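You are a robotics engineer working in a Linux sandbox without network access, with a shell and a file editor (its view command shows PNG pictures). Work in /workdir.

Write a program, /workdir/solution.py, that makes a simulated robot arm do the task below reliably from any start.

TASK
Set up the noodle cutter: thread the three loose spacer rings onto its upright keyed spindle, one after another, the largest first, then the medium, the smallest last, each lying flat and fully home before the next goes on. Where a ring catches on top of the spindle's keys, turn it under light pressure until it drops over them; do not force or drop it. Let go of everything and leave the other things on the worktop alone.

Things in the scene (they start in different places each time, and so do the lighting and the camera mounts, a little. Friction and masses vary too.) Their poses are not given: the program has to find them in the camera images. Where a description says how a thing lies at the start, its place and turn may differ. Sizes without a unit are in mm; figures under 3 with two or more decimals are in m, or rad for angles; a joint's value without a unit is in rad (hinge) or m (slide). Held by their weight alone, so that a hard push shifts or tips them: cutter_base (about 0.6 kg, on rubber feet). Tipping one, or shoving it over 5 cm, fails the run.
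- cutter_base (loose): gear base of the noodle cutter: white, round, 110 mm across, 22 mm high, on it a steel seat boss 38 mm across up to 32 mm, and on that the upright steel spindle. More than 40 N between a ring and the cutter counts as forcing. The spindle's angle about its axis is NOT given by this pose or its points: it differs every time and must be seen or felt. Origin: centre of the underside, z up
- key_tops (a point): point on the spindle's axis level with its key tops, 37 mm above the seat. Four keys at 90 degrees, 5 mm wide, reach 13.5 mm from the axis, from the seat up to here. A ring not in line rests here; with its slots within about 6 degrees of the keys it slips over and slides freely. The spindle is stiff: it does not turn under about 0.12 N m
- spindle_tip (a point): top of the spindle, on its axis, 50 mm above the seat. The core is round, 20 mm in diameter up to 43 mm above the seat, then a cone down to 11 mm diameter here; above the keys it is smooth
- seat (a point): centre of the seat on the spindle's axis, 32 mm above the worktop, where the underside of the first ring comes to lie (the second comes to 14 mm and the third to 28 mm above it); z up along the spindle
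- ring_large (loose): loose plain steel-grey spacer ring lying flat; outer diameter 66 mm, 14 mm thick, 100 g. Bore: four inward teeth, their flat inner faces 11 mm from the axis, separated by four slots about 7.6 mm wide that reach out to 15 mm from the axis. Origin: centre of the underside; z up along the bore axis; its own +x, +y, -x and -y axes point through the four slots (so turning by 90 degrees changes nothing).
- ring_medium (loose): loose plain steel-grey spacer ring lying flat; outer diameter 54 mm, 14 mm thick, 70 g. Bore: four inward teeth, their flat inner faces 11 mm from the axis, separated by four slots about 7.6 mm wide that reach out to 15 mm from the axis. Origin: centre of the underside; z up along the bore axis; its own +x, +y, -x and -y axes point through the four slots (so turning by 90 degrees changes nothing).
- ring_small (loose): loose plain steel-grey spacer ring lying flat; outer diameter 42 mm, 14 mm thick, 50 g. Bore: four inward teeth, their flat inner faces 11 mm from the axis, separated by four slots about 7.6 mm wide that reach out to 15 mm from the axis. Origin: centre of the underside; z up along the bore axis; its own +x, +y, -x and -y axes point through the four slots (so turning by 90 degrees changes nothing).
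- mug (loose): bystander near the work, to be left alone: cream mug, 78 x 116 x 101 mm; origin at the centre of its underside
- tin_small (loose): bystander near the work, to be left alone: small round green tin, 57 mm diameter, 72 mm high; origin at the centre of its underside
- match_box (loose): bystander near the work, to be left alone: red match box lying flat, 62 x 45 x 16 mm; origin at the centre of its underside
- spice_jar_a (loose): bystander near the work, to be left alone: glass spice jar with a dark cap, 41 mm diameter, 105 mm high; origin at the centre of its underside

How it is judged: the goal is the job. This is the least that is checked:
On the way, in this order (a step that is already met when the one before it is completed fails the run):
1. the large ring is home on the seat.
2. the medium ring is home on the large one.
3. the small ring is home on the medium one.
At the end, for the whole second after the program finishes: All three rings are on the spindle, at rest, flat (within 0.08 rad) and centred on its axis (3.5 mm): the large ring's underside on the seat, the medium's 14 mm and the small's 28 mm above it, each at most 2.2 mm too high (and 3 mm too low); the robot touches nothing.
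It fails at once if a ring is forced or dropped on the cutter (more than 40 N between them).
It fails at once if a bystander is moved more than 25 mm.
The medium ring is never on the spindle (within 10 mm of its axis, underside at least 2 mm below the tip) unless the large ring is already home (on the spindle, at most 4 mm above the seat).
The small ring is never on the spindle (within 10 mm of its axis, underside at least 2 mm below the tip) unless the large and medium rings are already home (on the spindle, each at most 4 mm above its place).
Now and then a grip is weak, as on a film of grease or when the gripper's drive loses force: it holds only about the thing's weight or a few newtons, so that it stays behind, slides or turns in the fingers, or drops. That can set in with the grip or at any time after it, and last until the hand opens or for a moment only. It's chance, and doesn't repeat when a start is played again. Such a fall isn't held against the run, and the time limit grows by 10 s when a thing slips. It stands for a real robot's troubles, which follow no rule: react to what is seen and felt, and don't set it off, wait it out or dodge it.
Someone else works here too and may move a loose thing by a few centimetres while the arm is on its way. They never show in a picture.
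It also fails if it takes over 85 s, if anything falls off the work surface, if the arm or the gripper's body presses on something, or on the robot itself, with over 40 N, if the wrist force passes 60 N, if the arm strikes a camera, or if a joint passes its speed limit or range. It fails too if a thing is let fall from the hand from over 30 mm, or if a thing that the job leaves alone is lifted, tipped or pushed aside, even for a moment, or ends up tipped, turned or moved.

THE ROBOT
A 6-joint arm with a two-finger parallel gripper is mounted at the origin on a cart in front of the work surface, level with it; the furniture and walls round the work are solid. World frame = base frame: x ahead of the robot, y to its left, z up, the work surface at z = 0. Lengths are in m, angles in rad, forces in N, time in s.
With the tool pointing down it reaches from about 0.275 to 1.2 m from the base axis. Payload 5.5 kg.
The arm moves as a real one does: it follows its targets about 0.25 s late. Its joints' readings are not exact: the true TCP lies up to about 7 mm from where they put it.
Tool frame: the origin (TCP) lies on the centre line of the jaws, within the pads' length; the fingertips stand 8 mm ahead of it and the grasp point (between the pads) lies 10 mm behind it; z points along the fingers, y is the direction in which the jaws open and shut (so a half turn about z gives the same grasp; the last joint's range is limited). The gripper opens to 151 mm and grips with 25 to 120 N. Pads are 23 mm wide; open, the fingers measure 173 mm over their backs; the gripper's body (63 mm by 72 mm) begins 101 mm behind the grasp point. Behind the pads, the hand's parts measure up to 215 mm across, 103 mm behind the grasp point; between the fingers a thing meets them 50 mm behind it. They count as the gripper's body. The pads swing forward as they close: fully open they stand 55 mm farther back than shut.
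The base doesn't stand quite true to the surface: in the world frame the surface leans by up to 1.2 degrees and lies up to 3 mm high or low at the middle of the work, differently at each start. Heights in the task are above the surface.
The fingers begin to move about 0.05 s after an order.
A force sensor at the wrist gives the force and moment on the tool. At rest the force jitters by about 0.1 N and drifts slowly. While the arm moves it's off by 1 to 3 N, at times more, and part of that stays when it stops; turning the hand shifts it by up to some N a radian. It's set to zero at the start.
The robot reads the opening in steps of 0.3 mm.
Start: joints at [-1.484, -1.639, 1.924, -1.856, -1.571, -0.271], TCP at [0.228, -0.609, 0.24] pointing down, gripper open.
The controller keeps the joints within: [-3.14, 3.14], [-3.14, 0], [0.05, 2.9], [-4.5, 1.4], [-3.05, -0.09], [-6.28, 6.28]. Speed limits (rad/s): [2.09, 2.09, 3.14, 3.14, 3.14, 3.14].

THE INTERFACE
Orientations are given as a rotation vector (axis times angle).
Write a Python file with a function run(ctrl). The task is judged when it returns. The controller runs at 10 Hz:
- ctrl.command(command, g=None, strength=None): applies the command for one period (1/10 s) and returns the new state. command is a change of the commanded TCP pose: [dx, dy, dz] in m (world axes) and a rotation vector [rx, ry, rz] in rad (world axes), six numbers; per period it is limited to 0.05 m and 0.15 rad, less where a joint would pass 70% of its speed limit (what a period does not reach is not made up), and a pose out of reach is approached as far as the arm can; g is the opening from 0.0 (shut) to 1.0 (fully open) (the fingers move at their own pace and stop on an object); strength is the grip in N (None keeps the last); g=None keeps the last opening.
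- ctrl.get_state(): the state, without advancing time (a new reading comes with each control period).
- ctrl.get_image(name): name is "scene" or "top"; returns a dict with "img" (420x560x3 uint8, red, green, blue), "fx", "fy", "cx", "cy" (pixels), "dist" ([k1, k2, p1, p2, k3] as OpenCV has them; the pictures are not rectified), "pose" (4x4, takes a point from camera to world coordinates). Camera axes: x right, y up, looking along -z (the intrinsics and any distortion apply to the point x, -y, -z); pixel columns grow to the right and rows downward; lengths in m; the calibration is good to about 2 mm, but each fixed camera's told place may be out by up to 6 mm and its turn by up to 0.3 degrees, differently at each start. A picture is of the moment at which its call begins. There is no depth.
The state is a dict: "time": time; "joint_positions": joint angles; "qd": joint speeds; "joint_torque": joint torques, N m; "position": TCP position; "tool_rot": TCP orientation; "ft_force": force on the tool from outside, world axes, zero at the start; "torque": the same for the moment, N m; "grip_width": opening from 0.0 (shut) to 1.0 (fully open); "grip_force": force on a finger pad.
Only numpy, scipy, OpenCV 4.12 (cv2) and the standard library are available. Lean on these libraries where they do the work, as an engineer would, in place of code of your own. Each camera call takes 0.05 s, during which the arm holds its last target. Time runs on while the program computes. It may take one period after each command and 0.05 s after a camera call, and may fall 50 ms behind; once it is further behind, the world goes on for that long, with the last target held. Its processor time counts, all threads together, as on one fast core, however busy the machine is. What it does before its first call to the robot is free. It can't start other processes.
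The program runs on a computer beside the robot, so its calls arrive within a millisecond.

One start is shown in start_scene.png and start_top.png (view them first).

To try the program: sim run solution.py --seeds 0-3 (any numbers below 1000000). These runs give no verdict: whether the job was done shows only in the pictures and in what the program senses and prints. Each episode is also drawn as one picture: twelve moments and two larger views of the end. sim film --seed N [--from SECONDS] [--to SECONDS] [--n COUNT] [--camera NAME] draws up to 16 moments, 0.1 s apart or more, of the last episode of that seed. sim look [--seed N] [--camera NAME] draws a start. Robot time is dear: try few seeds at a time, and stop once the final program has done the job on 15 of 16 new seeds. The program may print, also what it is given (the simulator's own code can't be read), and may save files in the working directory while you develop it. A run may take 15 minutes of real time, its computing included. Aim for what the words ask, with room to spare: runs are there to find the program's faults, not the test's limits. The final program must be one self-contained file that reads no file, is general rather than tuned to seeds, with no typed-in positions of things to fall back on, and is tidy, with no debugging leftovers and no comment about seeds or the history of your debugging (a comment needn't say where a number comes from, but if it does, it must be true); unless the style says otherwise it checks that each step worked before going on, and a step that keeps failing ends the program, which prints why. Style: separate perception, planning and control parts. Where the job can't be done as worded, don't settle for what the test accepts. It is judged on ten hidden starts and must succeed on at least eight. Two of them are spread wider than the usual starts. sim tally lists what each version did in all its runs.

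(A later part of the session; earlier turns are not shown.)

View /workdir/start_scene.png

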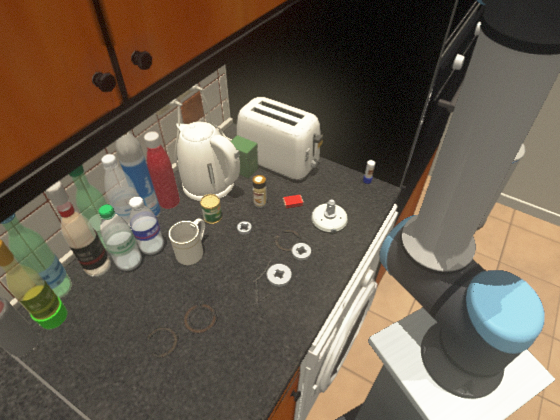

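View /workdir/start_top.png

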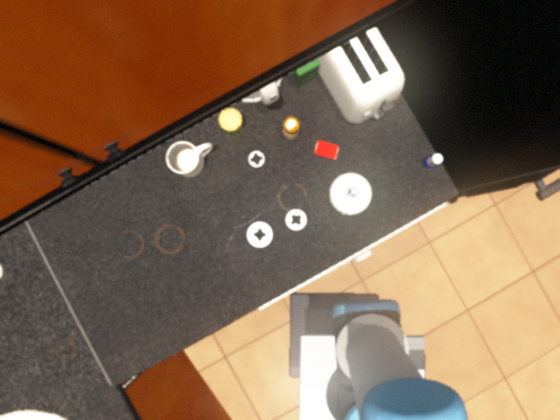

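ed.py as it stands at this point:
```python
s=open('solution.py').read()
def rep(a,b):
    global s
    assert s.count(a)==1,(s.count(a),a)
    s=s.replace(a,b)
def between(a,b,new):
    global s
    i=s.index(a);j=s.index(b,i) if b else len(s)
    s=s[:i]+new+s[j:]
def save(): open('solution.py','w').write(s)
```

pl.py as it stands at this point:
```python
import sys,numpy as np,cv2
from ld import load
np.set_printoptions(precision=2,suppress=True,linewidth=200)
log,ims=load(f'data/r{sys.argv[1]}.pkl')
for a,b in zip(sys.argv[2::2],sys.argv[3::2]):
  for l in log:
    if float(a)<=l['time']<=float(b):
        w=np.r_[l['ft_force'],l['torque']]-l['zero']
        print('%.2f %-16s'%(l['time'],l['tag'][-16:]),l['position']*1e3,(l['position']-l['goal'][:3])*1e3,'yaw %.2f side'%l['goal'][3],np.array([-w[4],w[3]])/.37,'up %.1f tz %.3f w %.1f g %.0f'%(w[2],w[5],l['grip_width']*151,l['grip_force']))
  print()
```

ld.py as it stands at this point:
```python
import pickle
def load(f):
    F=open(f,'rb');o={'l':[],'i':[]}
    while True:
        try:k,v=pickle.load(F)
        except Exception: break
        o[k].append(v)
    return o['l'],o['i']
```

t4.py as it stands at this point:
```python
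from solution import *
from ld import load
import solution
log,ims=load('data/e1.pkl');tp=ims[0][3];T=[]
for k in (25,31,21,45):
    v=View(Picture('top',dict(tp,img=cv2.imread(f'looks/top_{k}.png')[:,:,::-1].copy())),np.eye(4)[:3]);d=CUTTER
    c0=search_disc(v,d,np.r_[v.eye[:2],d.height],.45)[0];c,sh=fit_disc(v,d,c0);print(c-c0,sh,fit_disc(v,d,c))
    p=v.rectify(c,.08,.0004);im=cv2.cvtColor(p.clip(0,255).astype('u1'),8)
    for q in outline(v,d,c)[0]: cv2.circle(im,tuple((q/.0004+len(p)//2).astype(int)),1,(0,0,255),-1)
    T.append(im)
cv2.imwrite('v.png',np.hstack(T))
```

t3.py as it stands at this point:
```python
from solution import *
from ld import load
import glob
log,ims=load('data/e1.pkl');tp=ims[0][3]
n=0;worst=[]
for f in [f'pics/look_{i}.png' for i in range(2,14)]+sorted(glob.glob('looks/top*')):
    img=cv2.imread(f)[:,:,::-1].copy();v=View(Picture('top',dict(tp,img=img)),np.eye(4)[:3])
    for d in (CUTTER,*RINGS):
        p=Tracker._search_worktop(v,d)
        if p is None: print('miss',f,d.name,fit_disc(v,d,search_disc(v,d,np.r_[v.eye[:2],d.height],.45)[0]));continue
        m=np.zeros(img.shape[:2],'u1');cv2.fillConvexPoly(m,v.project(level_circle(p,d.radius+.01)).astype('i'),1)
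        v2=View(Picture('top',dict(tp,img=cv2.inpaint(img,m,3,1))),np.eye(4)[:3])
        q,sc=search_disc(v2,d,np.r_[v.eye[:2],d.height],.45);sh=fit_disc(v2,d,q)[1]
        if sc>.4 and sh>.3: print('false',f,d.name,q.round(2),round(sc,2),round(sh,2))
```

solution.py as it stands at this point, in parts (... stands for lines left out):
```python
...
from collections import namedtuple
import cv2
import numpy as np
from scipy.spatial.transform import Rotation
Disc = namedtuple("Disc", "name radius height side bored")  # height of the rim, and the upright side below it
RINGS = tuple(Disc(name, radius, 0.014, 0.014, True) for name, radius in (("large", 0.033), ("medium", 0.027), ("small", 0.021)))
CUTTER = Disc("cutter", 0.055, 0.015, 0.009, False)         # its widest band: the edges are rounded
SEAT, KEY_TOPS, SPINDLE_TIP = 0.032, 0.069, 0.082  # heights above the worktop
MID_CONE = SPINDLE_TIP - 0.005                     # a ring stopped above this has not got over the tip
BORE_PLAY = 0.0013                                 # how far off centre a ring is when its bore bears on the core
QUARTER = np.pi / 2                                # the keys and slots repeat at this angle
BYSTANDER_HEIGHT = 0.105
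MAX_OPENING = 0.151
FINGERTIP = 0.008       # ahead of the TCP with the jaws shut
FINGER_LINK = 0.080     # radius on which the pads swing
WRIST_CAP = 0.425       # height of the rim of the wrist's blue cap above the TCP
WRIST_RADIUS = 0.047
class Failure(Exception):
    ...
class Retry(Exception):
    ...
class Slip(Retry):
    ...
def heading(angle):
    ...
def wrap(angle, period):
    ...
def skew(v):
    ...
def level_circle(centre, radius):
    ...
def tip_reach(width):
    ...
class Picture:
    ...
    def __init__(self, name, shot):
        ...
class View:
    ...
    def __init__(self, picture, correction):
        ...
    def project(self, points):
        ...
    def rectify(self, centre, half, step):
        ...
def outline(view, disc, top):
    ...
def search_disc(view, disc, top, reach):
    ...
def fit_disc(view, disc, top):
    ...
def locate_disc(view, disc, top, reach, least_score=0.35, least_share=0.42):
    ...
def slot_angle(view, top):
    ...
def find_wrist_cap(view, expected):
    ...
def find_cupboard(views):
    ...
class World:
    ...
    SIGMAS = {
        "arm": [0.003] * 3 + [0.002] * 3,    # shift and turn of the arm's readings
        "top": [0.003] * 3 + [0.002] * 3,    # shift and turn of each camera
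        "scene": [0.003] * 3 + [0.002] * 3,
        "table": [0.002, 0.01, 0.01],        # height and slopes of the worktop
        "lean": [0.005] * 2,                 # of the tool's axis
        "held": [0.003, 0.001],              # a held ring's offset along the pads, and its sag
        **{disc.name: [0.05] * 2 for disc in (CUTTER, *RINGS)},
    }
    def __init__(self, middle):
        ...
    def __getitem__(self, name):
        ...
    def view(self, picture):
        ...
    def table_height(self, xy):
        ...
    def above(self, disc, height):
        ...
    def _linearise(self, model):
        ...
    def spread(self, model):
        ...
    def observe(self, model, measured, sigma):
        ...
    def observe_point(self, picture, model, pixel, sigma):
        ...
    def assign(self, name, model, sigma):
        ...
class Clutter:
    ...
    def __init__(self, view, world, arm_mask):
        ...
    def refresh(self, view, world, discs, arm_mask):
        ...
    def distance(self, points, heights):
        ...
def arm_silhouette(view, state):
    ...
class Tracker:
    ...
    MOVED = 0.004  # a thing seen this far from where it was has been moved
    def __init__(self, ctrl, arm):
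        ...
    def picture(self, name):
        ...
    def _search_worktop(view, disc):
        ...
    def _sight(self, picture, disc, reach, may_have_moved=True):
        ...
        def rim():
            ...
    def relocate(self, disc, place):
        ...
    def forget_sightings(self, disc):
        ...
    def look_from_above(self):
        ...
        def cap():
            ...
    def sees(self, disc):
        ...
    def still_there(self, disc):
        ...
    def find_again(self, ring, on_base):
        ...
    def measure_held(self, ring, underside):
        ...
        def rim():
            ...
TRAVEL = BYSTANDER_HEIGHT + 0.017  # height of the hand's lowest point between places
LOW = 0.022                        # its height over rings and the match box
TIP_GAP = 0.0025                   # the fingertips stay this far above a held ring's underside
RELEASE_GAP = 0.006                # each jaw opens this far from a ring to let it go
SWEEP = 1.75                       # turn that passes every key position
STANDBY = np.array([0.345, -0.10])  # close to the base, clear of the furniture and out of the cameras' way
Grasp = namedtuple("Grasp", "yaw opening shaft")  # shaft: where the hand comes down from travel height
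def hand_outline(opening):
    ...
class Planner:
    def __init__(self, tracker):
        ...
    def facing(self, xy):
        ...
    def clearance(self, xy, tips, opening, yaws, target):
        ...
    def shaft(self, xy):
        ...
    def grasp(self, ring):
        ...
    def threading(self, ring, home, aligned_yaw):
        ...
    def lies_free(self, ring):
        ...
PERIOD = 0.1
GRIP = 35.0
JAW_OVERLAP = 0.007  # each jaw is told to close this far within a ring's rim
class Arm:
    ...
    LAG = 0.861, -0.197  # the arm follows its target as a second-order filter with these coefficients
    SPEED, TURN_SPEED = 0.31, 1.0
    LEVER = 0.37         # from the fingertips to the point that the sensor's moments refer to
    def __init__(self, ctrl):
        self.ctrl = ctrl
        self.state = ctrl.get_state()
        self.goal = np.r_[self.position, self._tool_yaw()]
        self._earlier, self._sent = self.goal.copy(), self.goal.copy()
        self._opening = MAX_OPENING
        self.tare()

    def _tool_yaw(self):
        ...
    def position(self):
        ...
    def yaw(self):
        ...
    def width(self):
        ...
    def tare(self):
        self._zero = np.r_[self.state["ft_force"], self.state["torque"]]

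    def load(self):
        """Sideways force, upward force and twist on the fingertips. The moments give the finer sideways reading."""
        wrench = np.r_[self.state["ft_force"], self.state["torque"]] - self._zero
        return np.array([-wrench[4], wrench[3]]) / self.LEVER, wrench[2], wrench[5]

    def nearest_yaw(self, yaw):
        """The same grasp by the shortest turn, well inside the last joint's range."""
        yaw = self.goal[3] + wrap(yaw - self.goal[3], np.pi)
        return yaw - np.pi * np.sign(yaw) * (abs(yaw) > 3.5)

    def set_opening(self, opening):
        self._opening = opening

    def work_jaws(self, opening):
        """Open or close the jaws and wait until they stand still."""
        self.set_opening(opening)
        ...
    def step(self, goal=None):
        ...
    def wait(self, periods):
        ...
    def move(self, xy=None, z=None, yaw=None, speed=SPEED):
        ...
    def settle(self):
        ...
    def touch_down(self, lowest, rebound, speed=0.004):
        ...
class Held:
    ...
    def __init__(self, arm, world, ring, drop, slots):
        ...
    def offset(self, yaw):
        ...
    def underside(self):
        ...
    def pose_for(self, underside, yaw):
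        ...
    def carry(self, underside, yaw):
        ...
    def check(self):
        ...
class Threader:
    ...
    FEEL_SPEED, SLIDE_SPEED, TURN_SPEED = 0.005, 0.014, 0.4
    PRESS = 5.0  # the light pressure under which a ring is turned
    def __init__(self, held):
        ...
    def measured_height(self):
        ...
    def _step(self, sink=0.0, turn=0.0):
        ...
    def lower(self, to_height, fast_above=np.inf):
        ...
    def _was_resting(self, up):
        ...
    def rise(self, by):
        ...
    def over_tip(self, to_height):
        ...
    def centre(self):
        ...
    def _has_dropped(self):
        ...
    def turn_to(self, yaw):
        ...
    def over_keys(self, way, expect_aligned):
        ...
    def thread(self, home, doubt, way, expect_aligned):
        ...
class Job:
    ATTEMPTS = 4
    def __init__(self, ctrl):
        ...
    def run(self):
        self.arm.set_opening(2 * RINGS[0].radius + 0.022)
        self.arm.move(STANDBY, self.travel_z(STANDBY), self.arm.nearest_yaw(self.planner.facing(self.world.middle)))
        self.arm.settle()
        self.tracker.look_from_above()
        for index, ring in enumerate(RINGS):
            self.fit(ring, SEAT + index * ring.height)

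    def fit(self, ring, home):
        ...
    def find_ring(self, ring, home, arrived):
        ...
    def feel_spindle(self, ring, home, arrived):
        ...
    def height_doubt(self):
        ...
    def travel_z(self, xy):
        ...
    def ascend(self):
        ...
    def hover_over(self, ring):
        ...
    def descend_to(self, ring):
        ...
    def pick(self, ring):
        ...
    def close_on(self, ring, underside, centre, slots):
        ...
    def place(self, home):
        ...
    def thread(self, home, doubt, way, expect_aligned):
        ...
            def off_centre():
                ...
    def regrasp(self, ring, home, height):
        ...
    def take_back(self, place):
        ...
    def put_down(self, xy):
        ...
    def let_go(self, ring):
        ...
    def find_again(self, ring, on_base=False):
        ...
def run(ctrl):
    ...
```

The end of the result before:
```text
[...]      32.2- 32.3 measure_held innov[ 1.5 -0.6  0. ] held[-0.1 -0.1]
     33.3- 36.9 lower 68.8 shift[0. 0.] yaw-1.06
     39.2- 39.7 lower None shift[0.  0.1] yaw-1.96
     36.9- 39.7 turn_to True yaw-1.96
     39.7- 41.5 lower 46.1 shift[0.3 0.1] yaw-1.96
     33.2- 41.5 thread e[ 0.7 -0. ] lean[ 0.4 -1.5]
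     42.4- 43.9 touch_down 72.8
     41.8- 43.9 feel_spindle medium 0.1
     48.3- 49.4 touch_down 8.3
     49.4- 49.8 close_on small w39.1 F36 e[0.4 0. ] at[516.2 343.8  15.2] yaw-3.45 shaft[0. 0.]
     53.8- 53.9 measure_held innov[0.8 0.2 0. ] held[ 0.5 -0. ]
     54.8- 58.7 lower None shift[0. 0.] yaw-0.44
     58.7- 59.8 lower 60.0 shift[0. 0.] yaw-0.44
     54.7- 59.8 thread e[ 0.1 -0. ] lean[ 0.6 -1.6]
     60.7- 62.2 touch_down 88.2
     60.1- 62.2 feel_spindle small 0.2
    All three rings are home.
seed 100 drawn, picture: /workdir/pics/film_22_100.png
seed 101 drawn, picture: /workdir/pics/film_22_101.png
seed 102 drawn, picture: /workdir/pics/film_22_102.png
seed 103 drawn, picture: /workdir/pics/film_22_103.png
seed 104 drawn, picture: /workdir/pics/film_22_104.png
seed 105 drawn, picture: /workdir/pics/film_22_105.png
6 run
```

```bash
cd /workdir; python3 - <<'E'
from ed import *
between('    def nearest_yaw','    def set_opening','''    def nearest_yaw(self, yaw):
        """The same grasp by the shortest turn that stays near the usual yaw, well inside the last joint's range."""
        yaw = self.goal[3] + wrap(yaw - self.goal[3], np.pi)
        return yaw if abs(yaw - self.usual_yaw) < 2 else self.usual_yaw + wrap(yaw - self.usual_yaw, np.pi)

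''')
rep('''        self._opening = MAX_OPENING
''','''        self.usual_yaw = self.goal[3]
        self._opening = MAX_OPENING
''')
rep('''        self.arm.move(STANDBY, self.travel_z(STANDBY), self.arm.nearest_yaw(self.planner.facing(self.world.middle)))
''','''        self.arm.usual_yaw = self.arm.nearest_yaw(self.planner.facing(self.world.middle))
        self.arm.move(STANDBY, self.travel_z(STANDBY), self.arm.usual_yaw)
''')
save()
E
python3 pl.py 9945 44.7 46.3 | cut -c1-170
cat > faults3.py <<'E'

_done=set()
_ot=Threader.over_tip
def _over_tip(s,*a):
    if 'w' not in _done:
        _done.add('w');o=s.arm.width-.0005
        while s.arm.state['grip_force']>5 and o<.07:
            o+=.00015;s.arm.set_opening(o);s.arm.wait(1)
        s.arm.wait(2);print('FAULT: weak',s.arm.state['grip_force'],s.arm.width)
    return _ot(s,*a)
Threader.over_tip=_over_tip
_pl=Job.place
def _place(s,home):
    if s.held.ring.name=='medium' and 'l' not in _done:
        _done.add('l');c=s.world.above(CUTTER,.03);d=heading(2.3);c[:2]+=d*.064
        s.held.carry(c+[0,0,.09],s.arm.nearest_yaw(2.3));s.held.carry(c-[0,0,.006],s.arm.goal[3]);s.arm.wait(2);print('FAULT: leaning');s.let_go(s.held.ring);s.ascend();raise Slip('injected')
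    return _pl(s,home)
Job.place=_place
E
cat solution.py harness.py faults3.py > dev.py; sim run dev.py --seeds 1
```

View /workdir/pics/film_22_103.png

```text
44.79 touch_down       [528.92 102.54  11.28] [ 0.1  -0.01 -0.19] yaw -0.63 side [-0.    0.01] up 1.6 tz 0.003 w 64.0 g 0
44.89 close_on         [529.   102.51  11.7 ] [ 0.17 -0.03  0.23] yaw -0.63 side [0.01 0.02] up 0.6 tz -0.004 w 57.6 g 0
44.99 close_on         [528.86 102.55  11.44] [ 0.03  0.01 -0.02] yaw -0.63 side [-1.17 -1.45] up 5.0 tz 0.006 w 41.6 g 5
45.09 close_on         [529.36 102.49  11.84] [ 0.54 -0.06  0.37] yaw -0.63 side [-0.5   0.08] up 7.0 tz -0.007 w 39.7 g 35
45.19 close_on         [529.26 102.48  11.77] [ 0.43 -0.07  0.31] yaw -0.63 side [ 0.47 -0.  ] up 4.5 tz -0.001 w 38.8 g 42
45.29 close_on         [528.89 102.54  11.5 ] [ 0.07 -0.01  0.04] yaw -0.63 side [ 0.06 -0.01] up 0.7 tz -0.004 w 40.8 g 4
45.39 close_on         [528.88 102.54  11.48] [ 0.05 -0.01  0.01] yaw -0.63 side [ 0.13 -0.  ] up 0.8 tz -0.001 w 40.8 g 3
45.49 close_on         [528.83 102.57  11.47] [0.01 0.03 0.01] yaw -0.63 side [0. 0.] up 0.7 tz -0.003 w 47.2 g 0
45.59 close_on         [528.85 102.54  11.48] [ 0.02 -0.    0.01] yaw -0.63 side [-0.01  0.01] up 0.6 tz -0.015 w 53.9 g 0
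45.69 close_on         [528.83 102.53  11.46] [ 0.01 -0.01 -0.01] yaw -0.63 side [0.03 0.02] up 0.5 tz -0.008 w 53.9 g 0
45.79 close_on         [528.84 102.55  11.47] [0.01 0.   0.01] yaw -0.63 side [0.03 0.03] up 0.5 tz -0.008 w 47.8 g 0
45.89 close_on         [529.33 102.5   11.86] [ 0.51 -0.04  0.39] yaw -0.63 side [-0.18  0.08] up 5.1 tz 0.002 w 39.1 g 36
45.99 close_on         [529.31 102.5   11.83] [ 0.48 -0.05  0.37] yaw -0.63 side [-0.21  0.27] up 6.2 tz -0.001 w 39.1 g 36
46.09 move             [529.01 102.54  12.14] [ 0.19 -0.01  0.67] yaw -0.63 side [-0.07  0.04] up -1.5 tz -0.000 w 39.1 g 36
46.19 move             [528.49 102.57  16.94] [-0.33  0.03  0.53] yaw -0.63 side [-0.07  0.04] up -2.4 tz -0.007 w 39.1 g 36
46.29 move             [528.75 102.53  31.4 ] [-0.07 -0.01  0.15] yaw -0.63 side [-0.07  0.04] up -1.2 tz -0.003 w 39.1 g 36

seed 1: ran (68.35 s, 0.15 s of it while the program computed)
  peaks (forces smoothed over 0.04 s; joint_speed as a share of its limit): {'wrist_N': 22.59, 'joint_speed': 0.41}
  printed:
    log 6556
      5.5-  7.5 touch_down -0.1
      7.5-  8.0 close_on large w64.5 F36 e[-0.8  0. ] at[437.1 138.8   9.3] yaw-0.68 shaft[0. 0.]
      9.7-  9.8 measure_held innov[1.1 0.4 0. ] held[-0.8 -0. ]
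    FAULT: weak 3.9342625834979117 0.06649006631299735
     12.5- 16.2 lower 69.2 shift[0. 0.] yaw-0.46
     18.1- 18.8 lower None shift[1.  1.6] yaw-1.22
     16.2- 18.8 turn_to True yaw-1.22
     18.8- 21.6 lower 32.3 shift[1.  1.6] yaw-1.22
     10.6- 21.6 thread e[ 2.6 -0. ] lean[ 0.3 -0.3]
     22.5- 24.0 touch_down 54.2
     21.9- 24.0 feel_spindle large 0.1
     27.9- 29.6 touch_down 4.0
     29.6- 29.9 close_on medium w52.5 F35 e[-0.4  0. ] at[403.1 404.8  12.2] yaw-0.31 shaft[0. 0.]
    FAULT: leaning
    medium ring: injected
     35.3- 35.3 relocate medium [461.3 101.5  14. ] tcp[ 345.3 -100.1  133.6]
     38.3- 39.3 touch_down 3.2
     39.3- 39.7 close_on medium w52.2 F35 e[-0.5  0. ] at[461.8 101.8  11.3] yaw-0.79 shaft[0. 0.]
     41.2- 41.3 measure_held innov[ 1.6 -0.7  0. ] held[-0.  -0.1]
     42.5- 46.5 lower None shift[0. 0.] yaw-0.29
     46.5- 48.5 lower 46.4 shift[0. 0.] yaw-0.29
     42.4- 48.5 thread e[-0.3 -0.1] lean[ 0.3 -0.5]
     49.4- 51.0 touch_down 70.1
     48.8- 51.0 feel_spindle medium 0.2
     54.2- 55.8 touch_down 3.9
     55.8- 56.2 close_on small w39.7 F35 e[-0.6  0. ] at[622.3 118.6  10.9] yaw0.23 shaft[0. 0.]
     58.5- 58.5 measure_held innov[ 1.7 -0.6  0. ] held[-0.3 -0.1]
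     59.4- 63.1 lower None shift[0. 0.] yaw-0.61
     63.1- 64.2 lower 60.4 shift[0. 0.] yaw-0.61
     59.2- 64.2 thread e[-0.5 -0.1] lean[ 0.2 -0.6]
     65.0- 66.5 touch_down 85.5
     64.5- 66.5 feel_spindle small 0.5
    All three rings are home.
seed 1 drawn, picture: /workdir/pics/film_23_1.png
1 run
```

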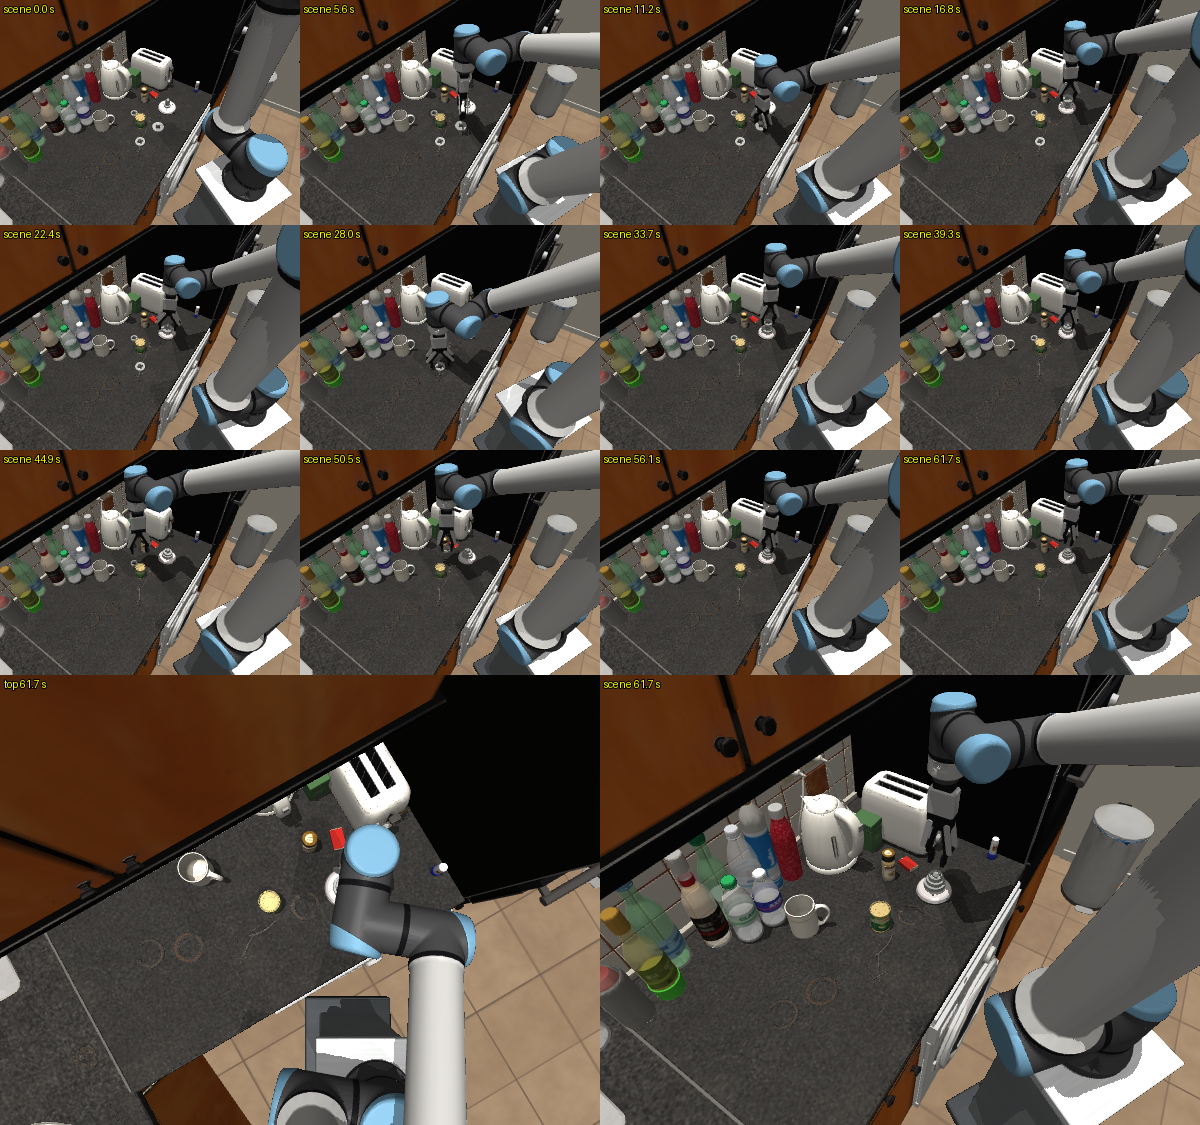

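```bash
cd /workdir; cat > faults3.py <<'E'

_done=set()
_ot=Threader.over_tip
def _over_tip(s,*a):
    if 'w' not in _done:
        _done.add('w');o=s.arm.width-.0005
        while s.arm.state['grip_force']>1.3 and o<.07:
            o+=.00015 if s.arm.state['grip_force']>6 else .00002;s.arm.set_opening(o);s.arm.wait(1)
        s.arm.wait(2);print('FAULT: weak',s.arm.state['grip_force'],s.arm.width)
    return _ot(s,*a)
Threader.over_tip=_over_tip
_f=Job.fit
def _fit(s,*a): _f(s,*a);raise Failure('experiment over')
Job.fit=_fit
E
cat solution.py harness.py faults3.py > dev.py; sim run dev.py --seeds 1; python3 pl.py 6556 16.5 27 | awk 'NR%2' | cut -c1-150
```

```text
seed 1: ran (30.49 s, 0.14 s of it while the program computed)
  peaks (forces smoothed over 0.04 s; joint_speed as a share of its limit): {'wrist_N': 13.28, 'joint_speed': 0.41}
  printed:
    log 6556
      5.5-  7.5 touch_down -0.1
      7.5-  7.9 close_on large w64.5 F36 e[-0.9  0. ] at[437.1 138.9   9.3] yaw-0.68 shaft[0. 0.]
      9.7-  9.7 measure_held innov[0.9 0.4 0. ] held[-0.8 -0. ]
    FAULT: weak 1.178882108652033 0.06676943633952255
     14.8- 18.5 lower 69.1 shift[0. 0.] yaw-0.45
     20.1- 20.9 lower None shift[0.3 0.7] yaw-1.09
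     18.5- 20.9 turn_to True yaw-1.09
     20.9- 25.7 lower None shift[0.3 0.7] yaw-1.09
     10.6- 25.7 thread e[ 0.2 -0. ] lean[-0.4  0.5]
     26.6- 28.6 touch_down 54.2
     26.0- 28.6 feel_spindle large 0.2
    Stopped: experiment over.
seed 1 drawn, picture: /workdir/pics/film_24_1.png
1 run
16.59 thread/lower     [515.46  39.8   86.13] [-0.1   0.05 -0.09] yaw -0.45 side [-0.01 -0.  ] up 0.0 tz -0.016 w 66.8 g 1
16.79 thread/lower     [515.46  39.8   85.15] [-0.09  0.04 -0.08] yaw -0.45 side [-0.    0.02] up 0.1 tz -0.013 w 66.8 g 1
16.99 thread/lower     [515.43  39.79  84.14] [-0.1   0.03 -0.09] yaw -0.45 side [0.02 0.01] up 0.2 tz -0.021 w 66.8 g 1
17.19 thread/lower     [515.42  39.8   83.14] [-0.1   0.04 -0.08] yaw -0.45 side [-0.01 -0.01] up -0.1 tz -0.005 w 66.8 g 1
17.39 thread/lower     [515.4   39.81  82.12] [-0.12  0.04 -0.1 ] yaw -0.45 side [-0.01 -0.  ] up -0.2 tz -0.015 w 66.8 g 1
17.59 thread/lower     [515.39  39.81  81.11] [-0.11  0.04 -0.11] yaw -0.45 side [-0.   -0.01] up -0.0 tz -0.010 w 66.8 g 1
17.79 thread/lower     [515.4   39.79  80.15] [-0.09  0.01 -0.08] yaw -0.45 side [ 0.02 -0.  ] up -0.1 tz -0.008 w 66.8 g 1
17.99 thread/lower     [515.38  39.81  79.14] [-0.1   0.04 -0.08] yaw -0.45 side [ 0.01 -0.02] up -0.0 tz -0.010 w 66.8 g 1
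18.19 thread/lower     [515.38  39.8   78.14] [-0.09  0.02 -0.08] yaw -0.45 side [ 0.   -0.01] up 0.4 tz -0.014 w 66.8 g 1
18.39 thread/lower     [515.41  39.79  77.19] [-0.05  0.01 -0.03] yaw -0.45 side [-0.57  0.08] up 3.3 tz -0.009 w 66.8 g 1
18.59 thread/turn_to   [515.57  39.76  76.97] [ 0.11 -0.03  0.07] yaw -0.45 side [0.04 0.03] up 2.0 tz -0.009 w 66.8 g 1
18.79 thread/turn_to   [515.56  39.7   76.94] [ 0.13 -0.03  0.13] yaw -0.53 side [0.09 0.06] up 2.8 tz -0.009 w 66.8 g 1
18.99 thread/turn_to   [515.57  39.63  76.89] [ 0.18 -0.03  0.17] yaw -0.61 side [0.14 0.04] up 3.1 tz -0.014 w 66.8 g 1
19.19 thread/turn_to   [515.59  39.57  76.88] [ 0.24 -0.05  0.22] yaw -0.69 side [0.12 0.06] up 3.6 tz -0.001 w 66.8 g 1
19.39 thread/turn_to   [515.52  39.51  76.8 ] [ 0.22 -0.06  0.21] yaw -0.77 side [0.13 0.05] up 3.3 tz -0.004 w 66.8 g 1
19.59 thread/turn_to   [515.47  39.48  76.72] [ 0.22 -0.04  0.21] yaw -0.85 side [0.06 0.01] up 3.5 tz -0.005 w 66.8 g 1
19.79 thread/turn_to   [515.43  39.42  76.67] [ 0.23 -0.06  0.21] yaw -0.93 side [0.13 0.29] up 3.2 tz -0.013 w 66.8 g 1
19.99 thread/turn_to   [515.29  39.46  76.54] [0.15 0.02 0.14] yaw -1.01 side [0.22 0.94] up 2.4 tz -0.011 w 66.8 g 1
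20.19 ad/turn_to/lower [515.14  39.73  76.25] [ 0.    0.08 -0.06] yaw -1.09 side [0.21 0.57] up 1.2 tz -0.026 w 66.8 g 1
20.39 ad/turn_to/lower [515.29  40.09  75.32] [-0.04 -0.01 -0.04] yaw -1.09 side [0.16 0.03] up 0.9 tz -0.019 w 66.8 g 0
20.59 ad/turn_to/lower [515.33  40.11  74.36] [ 0. -0.  0.] yaw -1.09 side [ 0.01 -0.01] up 1.0 tz -0.010 w 66.8 g 0
20.79 ad/turn_to/lower [515.3   40.12  73.36] [-0.01  0.01  0.  ] yaw -1.09 side [ 0.   -0.02] up 1.4 tz -0.021 w 66.8 g 0
20.99 thread/lower     [515.34  40.11  72.29] [ 0.03 -0.   -0.08] yaw -1.09 side [ 0.03 -0.  ] up 1.1 tz -0.023 w 66.8 g 0
21.19 thread/lower     [515.27  40.13  70.3 ] [-0.02  0.01 -0.16] yaw -1.09 side [0. 0.] up 0.8 tz -0.008 w 66.8 g 0
21.39 thread/lower     [515.27  40.12  67.65] [ 0.01 -0.01 -0.01] yaw -1.09 side [ 0.02 -0.01] up 1.2 tz -0.024 w 66.8 g 0
21.59 thread/lower     [515.24  40.14  65.64] [-0.   -0.   -0.13] yaw -1.09 side [ 0.04 -0.  ] up 1.4 tz -0.007 w 66.8 g 0
21.79 thread/lower     [515.18  40.15  63.8 ] [-0.04  0.01 -0.06] yaw -1.09 side [0.01 0.02] up 1.2 tz -0.022 w 66.8 g 0
21.99 thread/lower     [515.21  40.15  62.98] [-0.    0.    0.12] yaw -1.09 side [ 0.03 -0.01] up 0.9 tz -0.018 w 66.8 g 0
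22.19 thread/lower     [515.22  40.15  63.41] [0.   0.   0.05] yaw -1.09 side [ 0.01 -0.02] up 1.0 tz -0.018 w 66.8 g 0
22.39 thread/lower     [515.22  40.14  63.38] [ 0.01 -0.    0.01] yaw -1.09 side [0. 0.] up 1.1 tz -0.016 w 66.8 g 0
22.59 thread/lower     [515.24  40.13  62.81] [ 0.03 -0.02 -0.05] yaw -1.09 side [ 0.02 -0.03] up 0.6 tz -0.013 w 66.8 g 0
22.79 thread/lower     [515.18  40.17  60.03] [-0.01  0.01 -0.03] yaw -1.09 side [0.01 0.  ] up 0.1 tz -0.002 w 66.8 g 0
22.99 thread/lower     [515.16  40.18  57.25] [ 0.01  0.01 -0.01] yaw -1.09 side [ 0.02 -0.02] up 0.4 tz -0.007 w 66.8 g 0
23.19 thread/lower     [515.12  40.17  54.45] [-0.01 -0.01 -0.01] yaw -1.09 side [0.02 0.  ] up 0.1 tz 0.008 w 66.8 g 0
23.39 thread/lower     [515.12  40.18  51.67] [ 0.02 -0.01  0.01] yaw -1.09 side [ 0.01 -0.  ] up 0.1 tz 0.012 w 66.8 g 0
23.59 thread/lower     [515.08  40.2   48.87] [0.02 0.   0.01] yaw -1.09 side [0.14 0.06] up 0.4 tz 0.008 w 66.8 g 0
23.79 thread/lower     [515.08  40.21  46.08] [0.04 0.   0.02] yaw -1.09 side [0.2  0.07] up 0.3 tz 0.010 w 66.8 g 0
23.99 thread/lower     [515.06  40.21  43.28] [ 0.04 -0.    0.02] yaw -1.09 side [0.29 0.13] up 0.2 tz 0.004 w 66.8 g 0
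24.19 thread/lower     [515.02  40.22  41.34] [ 0.02  0.   -0.02] yaw -1.09 side [0.24 0.12] up 0.4 tz 0.002 w 66.8 g 0
24.39 thread/lower     [515.03  40.24  40.41] [0.04 0.01 0.05] yaw -1.09 side [0.2  0.08] up 0.0 tz -0.000 w 66.8 g 0
24.59 thread/lower     [515.01  40.23  39.39] [ 0.03 -0.    0.03] yaw -1.09 side [0.24 0.13] up -0.0 tz -0.003 w 66.8 g 0
24.79 thread/lower     [514.99  40.24  38.38] [0.03 0.01 0.02] yaw -1.09 side [0.28 0.12] up 0.1 tz -0.003 w 66.8 g 0
24.99 thread/lower     [515.03  40.22  37.41] [ 0.07 -0.01  0.05] yaw -1.09 side [0.28 0.12] up -0.0 tz 0.009 w 66.8 g 0
25.19 thread/lower     [515.02  40.23  36.42] [ 0.08 -0.01  0.06] yaw -1.09 side [0.28 0.13] up 0.4 tz 0.008 w 66.8 g 0
25.39 thread/lower     [514.99  40.24  35.4 ] [0.06 0.   0.04] yaw -1.09 side [0.28 0.14] up 0.3 tz 0.003 w 66.8 g 0
25.59 thread/lower     [514.97  40.25  34.39] [0.05 0.01 0.03] yaw -1.09 side [0.29 0.11] up 0.3 tz 0.001 w 66.8 g 0
25.79                  [514.91  40.24  33.42] [-0.   -0.01  0.06] yaw -1.09 side [-0.01  0.01] up -0.2 tz 0.001 w 73.2 g 0
25.99                  [514.9   40.25  33.37] [-0.01  0.01  0.01] yaw -1.09 side [0.02 0.01] up 0.1 tz 0.009 w 77.9 g 0
26.19 eel_spindle/move [514.99  40.34  44.95] [-0.17  0.02 -0.91] yaw -1.09 side [0.03 0.02] up -0.7 tz 0.008 w 77.9 g 0
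26.39 feel_spindle     [516.32  40.19  59.33] [ 0.9  -0.21  0.97] yaw -1.09 side [0.05 0.  ] up -0.6 tz 0.001 w 55.6 g 0
26.59 feel_spindle     [515.49  40.37  58.16] [ 0.08 -0.02 -0.2 ] yaw -1.09 side [0.01 0.  ] up -0.4 tz 0.004 w 52.0 g 0
26.79 indle/touch_down [515.46  40.4   58.03] [ 0.04 -0.   -0.02] yaw -1.09 side [0.02 0.01] up -0.1 tz 0.003 w 52.0 g 0
26.99 indle/touch_down [515.41  40.39  57.44] [-0.   -0.   -0.01] yaw -1.09 side [ 0.02 -0.01] up -0.3 tz -0.000 w 52.0 g 0
```

```bash
cd /workdir; for s in $(seq 60 99); do f=$(sim look --seed $s --camera top | sed 's/picture: //'); cp $f looks/top_$s.png; done; cat > t8.py <<'E'
import glob
from solution import *
from ld import load
np.set_printoptions(precision=0,suppress=True,linewidth=200)
log,ims=load('data/e1.pkl');_,s,sc,tp=ims[0]
Tracker._sight0=Tracker._sight
Tracker._sight=lambda self,p,*a,**k: self._sight0(p,*a,**k) if p.name=='top' else False
rows=[]
for f in [f'pics/look_{i}.png' for i in range(2,14)]+sorted(glob.glob('looks/top*')):
    img=cv2.imread(f)[:,:,::-1].copy()
    class C:
        def get_image(s,n): return dict(tp,img=img) if n=='top' else sc
    class A: state=s
    T=Tracker(C(),A());w=T.world;P=Planner(T);v=T.clutter.view
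    N=np.array([.862,.507]);rgb=img.astype(int);col=200;r=np.argmin(rgb[3:,col,0]>1.8*rgb[3:,col,2]+15)+3
    # cupboard from this picture's door edge, at the known height
    pts=np.array([np.r_[N*n+np.array([-.507,.862])*0,.545] for n in np.arange(.6,.8,.002)]);px=v.project(pts).round().astype(int)
    wood=rgb[px[:,1],px[:,0],0]>1.8*rgb[px[:,1],px[:,0],2]+15;T.cupboard=(pts[np.where(~wood)[0][-1]],N)
    n,l,st,ce=cv2.connectedComponentsWithStats(T.clutter.stuff);big=np.isin(l,[i for i in range(1,n) if st[i,4]>2200])
    D=cv2.distanceTransform(1-big.astype('u1'),2,5);o=[]
    for i,d in enumerate(RINGS):
        g=P.grasp(d);gap=P.clearance(w[d.name],0,g.opening,np.array([g.yaw]),d)[0]
        L=np.linspace(g.shaft,w['cutter'],20);px=v.project(np.c_[L,np.full(20,.17)]).round().astype(int);dist=D[px[:,1],px[:,0]].min()*1.22/543
        T.lying.remove(d);cg=P.clearance(w['cutter'],SEAT+.014*i,2*d.radius+.012,np.arange(18)*np.pi/18,CUTTER).min()
        o+=[gap,g.opening/2-d.radius,np.linalg.norm(g.shaft-w[d.name]),dist-(d.radius+.047),cg]
    rows.append(np.array(o)*1e3)
    if min(o[0::5])<.008 or min(o[3::5])<.015 or min(o[4::5])<.005: print(f,rows[-1].reshape(3,5).tolist().__repr__() and rows[-1].reshape(3,5).round().tolist())
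print(np.min(rows,0).reshape(3,5),np.max(rows,0).reshape(3,5))
E
python3 t8.py
```

```text
pics/look_5.png [[98.0, 11.0, 0.0, -1.0, -3.0], [81.0, 11.0, 0.0, 5.0, 4.0], [23.0, 11.0, 0.0, 11.0, 9.0]]
pics/look_8.png [[36.0, 11.0, 0.0, 5.0, 16.0], [22.0, 11.0, 0.0, 9.0, 21.0], [25.0, 11.0, 0.0, 16.0, 27.0]]
pics/look_12.png [[28.0, 11.0, 0.0, 109.0, 122.0], [13.0, 11.0, 0.0, -31.0, 127.0], [150.0, 11.0, 0.0, 122.0, 131.0]]
looks/top_23.png [[22.0, 11.0, 0.0, 18.0, -3.0], [125.0, 11.0, 0.0, 30.0, -3.0], [11.0, 11.0, 20.0, 6.0, -3.0]]
looks/top_31.png [[25.0, 11.0, 0.0, 46.0, -3.0], [31.0, 11.0, 0.0, 25.0, 4.0], [63.0, 11.0, 0.0, 63.0, 9.0]]
looks/top_32.png [[56.0, 11.0, 0.0, 4.0, 18.0], [46.0, 11.0, 0.0, 10.0, 23.0], [35.0, 11.0, 0.0, 16.0, 28.0]]
looks/top_37.png [[20.0, 11.0, 0.0, 12.0, 112.0], [41.0, 11.0, 0.0, 120.0, 118.0], [91.0, 11.0, 0.0, 126.0, 125.0]]
looks/top_40.png [[56.0, 11.0, 0.0, 64.0, -3.0], [98.0, 11.0, 0.0, 70.0, 4.0], [20.0, 11.0, 0.0, 74.0, 9.0]]
looks/top_42.png [[54.0, 11.0, 0.0, 13.0, 26.0], [56.0, 11.0, 0.0, 19.0, 32.0], [161.0, 11.0, 0.0, 25.0, 38.0]]
looks/top_45.png [[22.0, 11.0, 0.0, 3.0, 16.0], [58.0, 11.0, 0.0, 9.0, 21.0], [75.0, 11.0, 0.0, 15.0, 27.0]]
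looks/top_46.png [[30.0, 11.0, 0.0, 36.0, 2.0], [30.0, 11.0, 0.0, 72.0, 7.0], [145.0, 11.0, 0.0, 94.0, 12.0]]
looks/top_51.png [[47.0, 11.0, 6.0, 85.0, -1.0], [75.0, 11.0, 0.0, 91.0, 6.0], [18.0, 11.0, 0.0, 89.0, 12.0]]
looks/top_56.png [[104.0, 11.0, 0.0, 77.0, 69.0], [96.0, 11.0, 0.0, 83.0, 76.0], [22.0, 11.0, 0.0, -3.0, 81.0]]
looks/top_57.png [[105.0, 11.0, 0.0, 65.0, 2.0], [22.0, 11.0, 0.0, 19.0, 7.0], [96.0, 11.0, 0.0, 77.0, 13.0]]
looks/top_61.png [[27.0, 11.0, 0.0, 78.0, -3.0], [25.0, 11.0, 0.0, 68.0, 2.0], [42.0, 11.0, 0.0, 71.0, 9.0]]
looks/top_66.png [[64.0, 11.0, 0.0, 12.0, 25.0], [42.0, 11.0, 0.0, 18.0, 30.0], [33.0, 11.0, 11.0, 24.0, 37.0]]
looks/top_70.png [[108.0, 11.0, 0.0, -1.0, 16.0], [34.0, 11.0, 8.0, 5.0, 20.0], [20.0, 11.0, 0.0, 11.0, 27.0]]
looks/top_71.png [[21.0, 11.0, 0.0, 56.0, -3.0], [69.0, 11.0, 0.0, 86.0, 0.0], [155.0, 11.0, 0.0, 111.0, 7.0]]
looks/top_73.png [[181.0, 11.0, 0.0, 157.0, 123.0], [5.0, 11.0, 11.0, 88.0, 129.0], [43.0, 11.0, 0.0, 149.0, 134.0]]
looks/top_75.png [[52.0, 11.0, 0.0, 73.0, 4.0], [38.0, 11.0, 0.0, 43.0, 9.0], [79.0, 11.0, 0.0, 85.0, 13.0]]
looks/top_76.png [[66.0, 11.0, 0.0, 12.0, 21.0], [21.0, 11.0, 12.0, 11.0, 27.0], [26.0, 11.0, 0.0, 22.0, 32.0]]
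looks/top_77.png [[21.0, 11.0, 0.0, -2.0, 7.0], [45.0, 11.0, 0.0, 4.0, 14.0], [71.0, 11.0, 0.0, 10.0, 20.0]]
looks/top_80.png [[20.0, 11.0, 0.0, -13.0, -3.0], [21.0, 11.0, 0.0, 78.0, -3.0], [13.0, 11.0, 5.0, 53.0, 4.0]]
looks/top_81.png [[50.0, 11.0, 0.0, 46.0, 4.0], [71.0, 11.0, 0.0, 52.0, 9.0], [144.0, 11.0, 0.0, 58.0, 16.0]]
looks/top_87.png [[102.0, 11.0, 0.0, 42.0, 28.0], [156.0, 11.0, 0.0, 48.0, 34.0], [10.0, 11.0, 0.0, 4.0, 41.0]]
looks/top_88.png [[24.0, 11.0, 0.0, 89.0, 96.0], [34.0, 11.0, 0.0, -26.0, 103.0], [78.0, 11.0, 0.0, 101.0, 108.0]]
looks/top_91.png [[57.0, 11.0, 0.0, -10.0, 4.0], [20.0, 11.0, 0.0, -4.0, 9.0], [160.0, 11.0, 0.0, 2.0, 16.0]]
looks/top_95.png [[80.0, 11.0, 0.0, 25.0, -3.0], [75.0, 11.0, 0.0, 29.0, -3.0], [22.0, 11.0, 0.0, 38.0, -3.0]]
looks/top_96.png [[23.0, 11.0, 0.0, 38.0, 2.0], [67.0, 11.0, 0.0, 55.0, 6.0], [68.0, 11.0, 0.0, 51.0, 13.0]]
looks/top_98.png [[24.0, 11.0, 0.0, -18.0, -3.0], [140.0, 11.0, 0.0, 92.0, 2.0], [69.0, 11.0, 0.0, 94.0, 7.0]]
[[ 14.  11.   0. -18.  -3.]
 [  5.  11.   0. -31.  -3.]
 [ 10.  11.   0.  -3.  -3.]] [[181.  11.   8. 157. 159.]
 [161.  11.  12. 203. 166.]
 [169.  11.  20. 179. 171.]]
```

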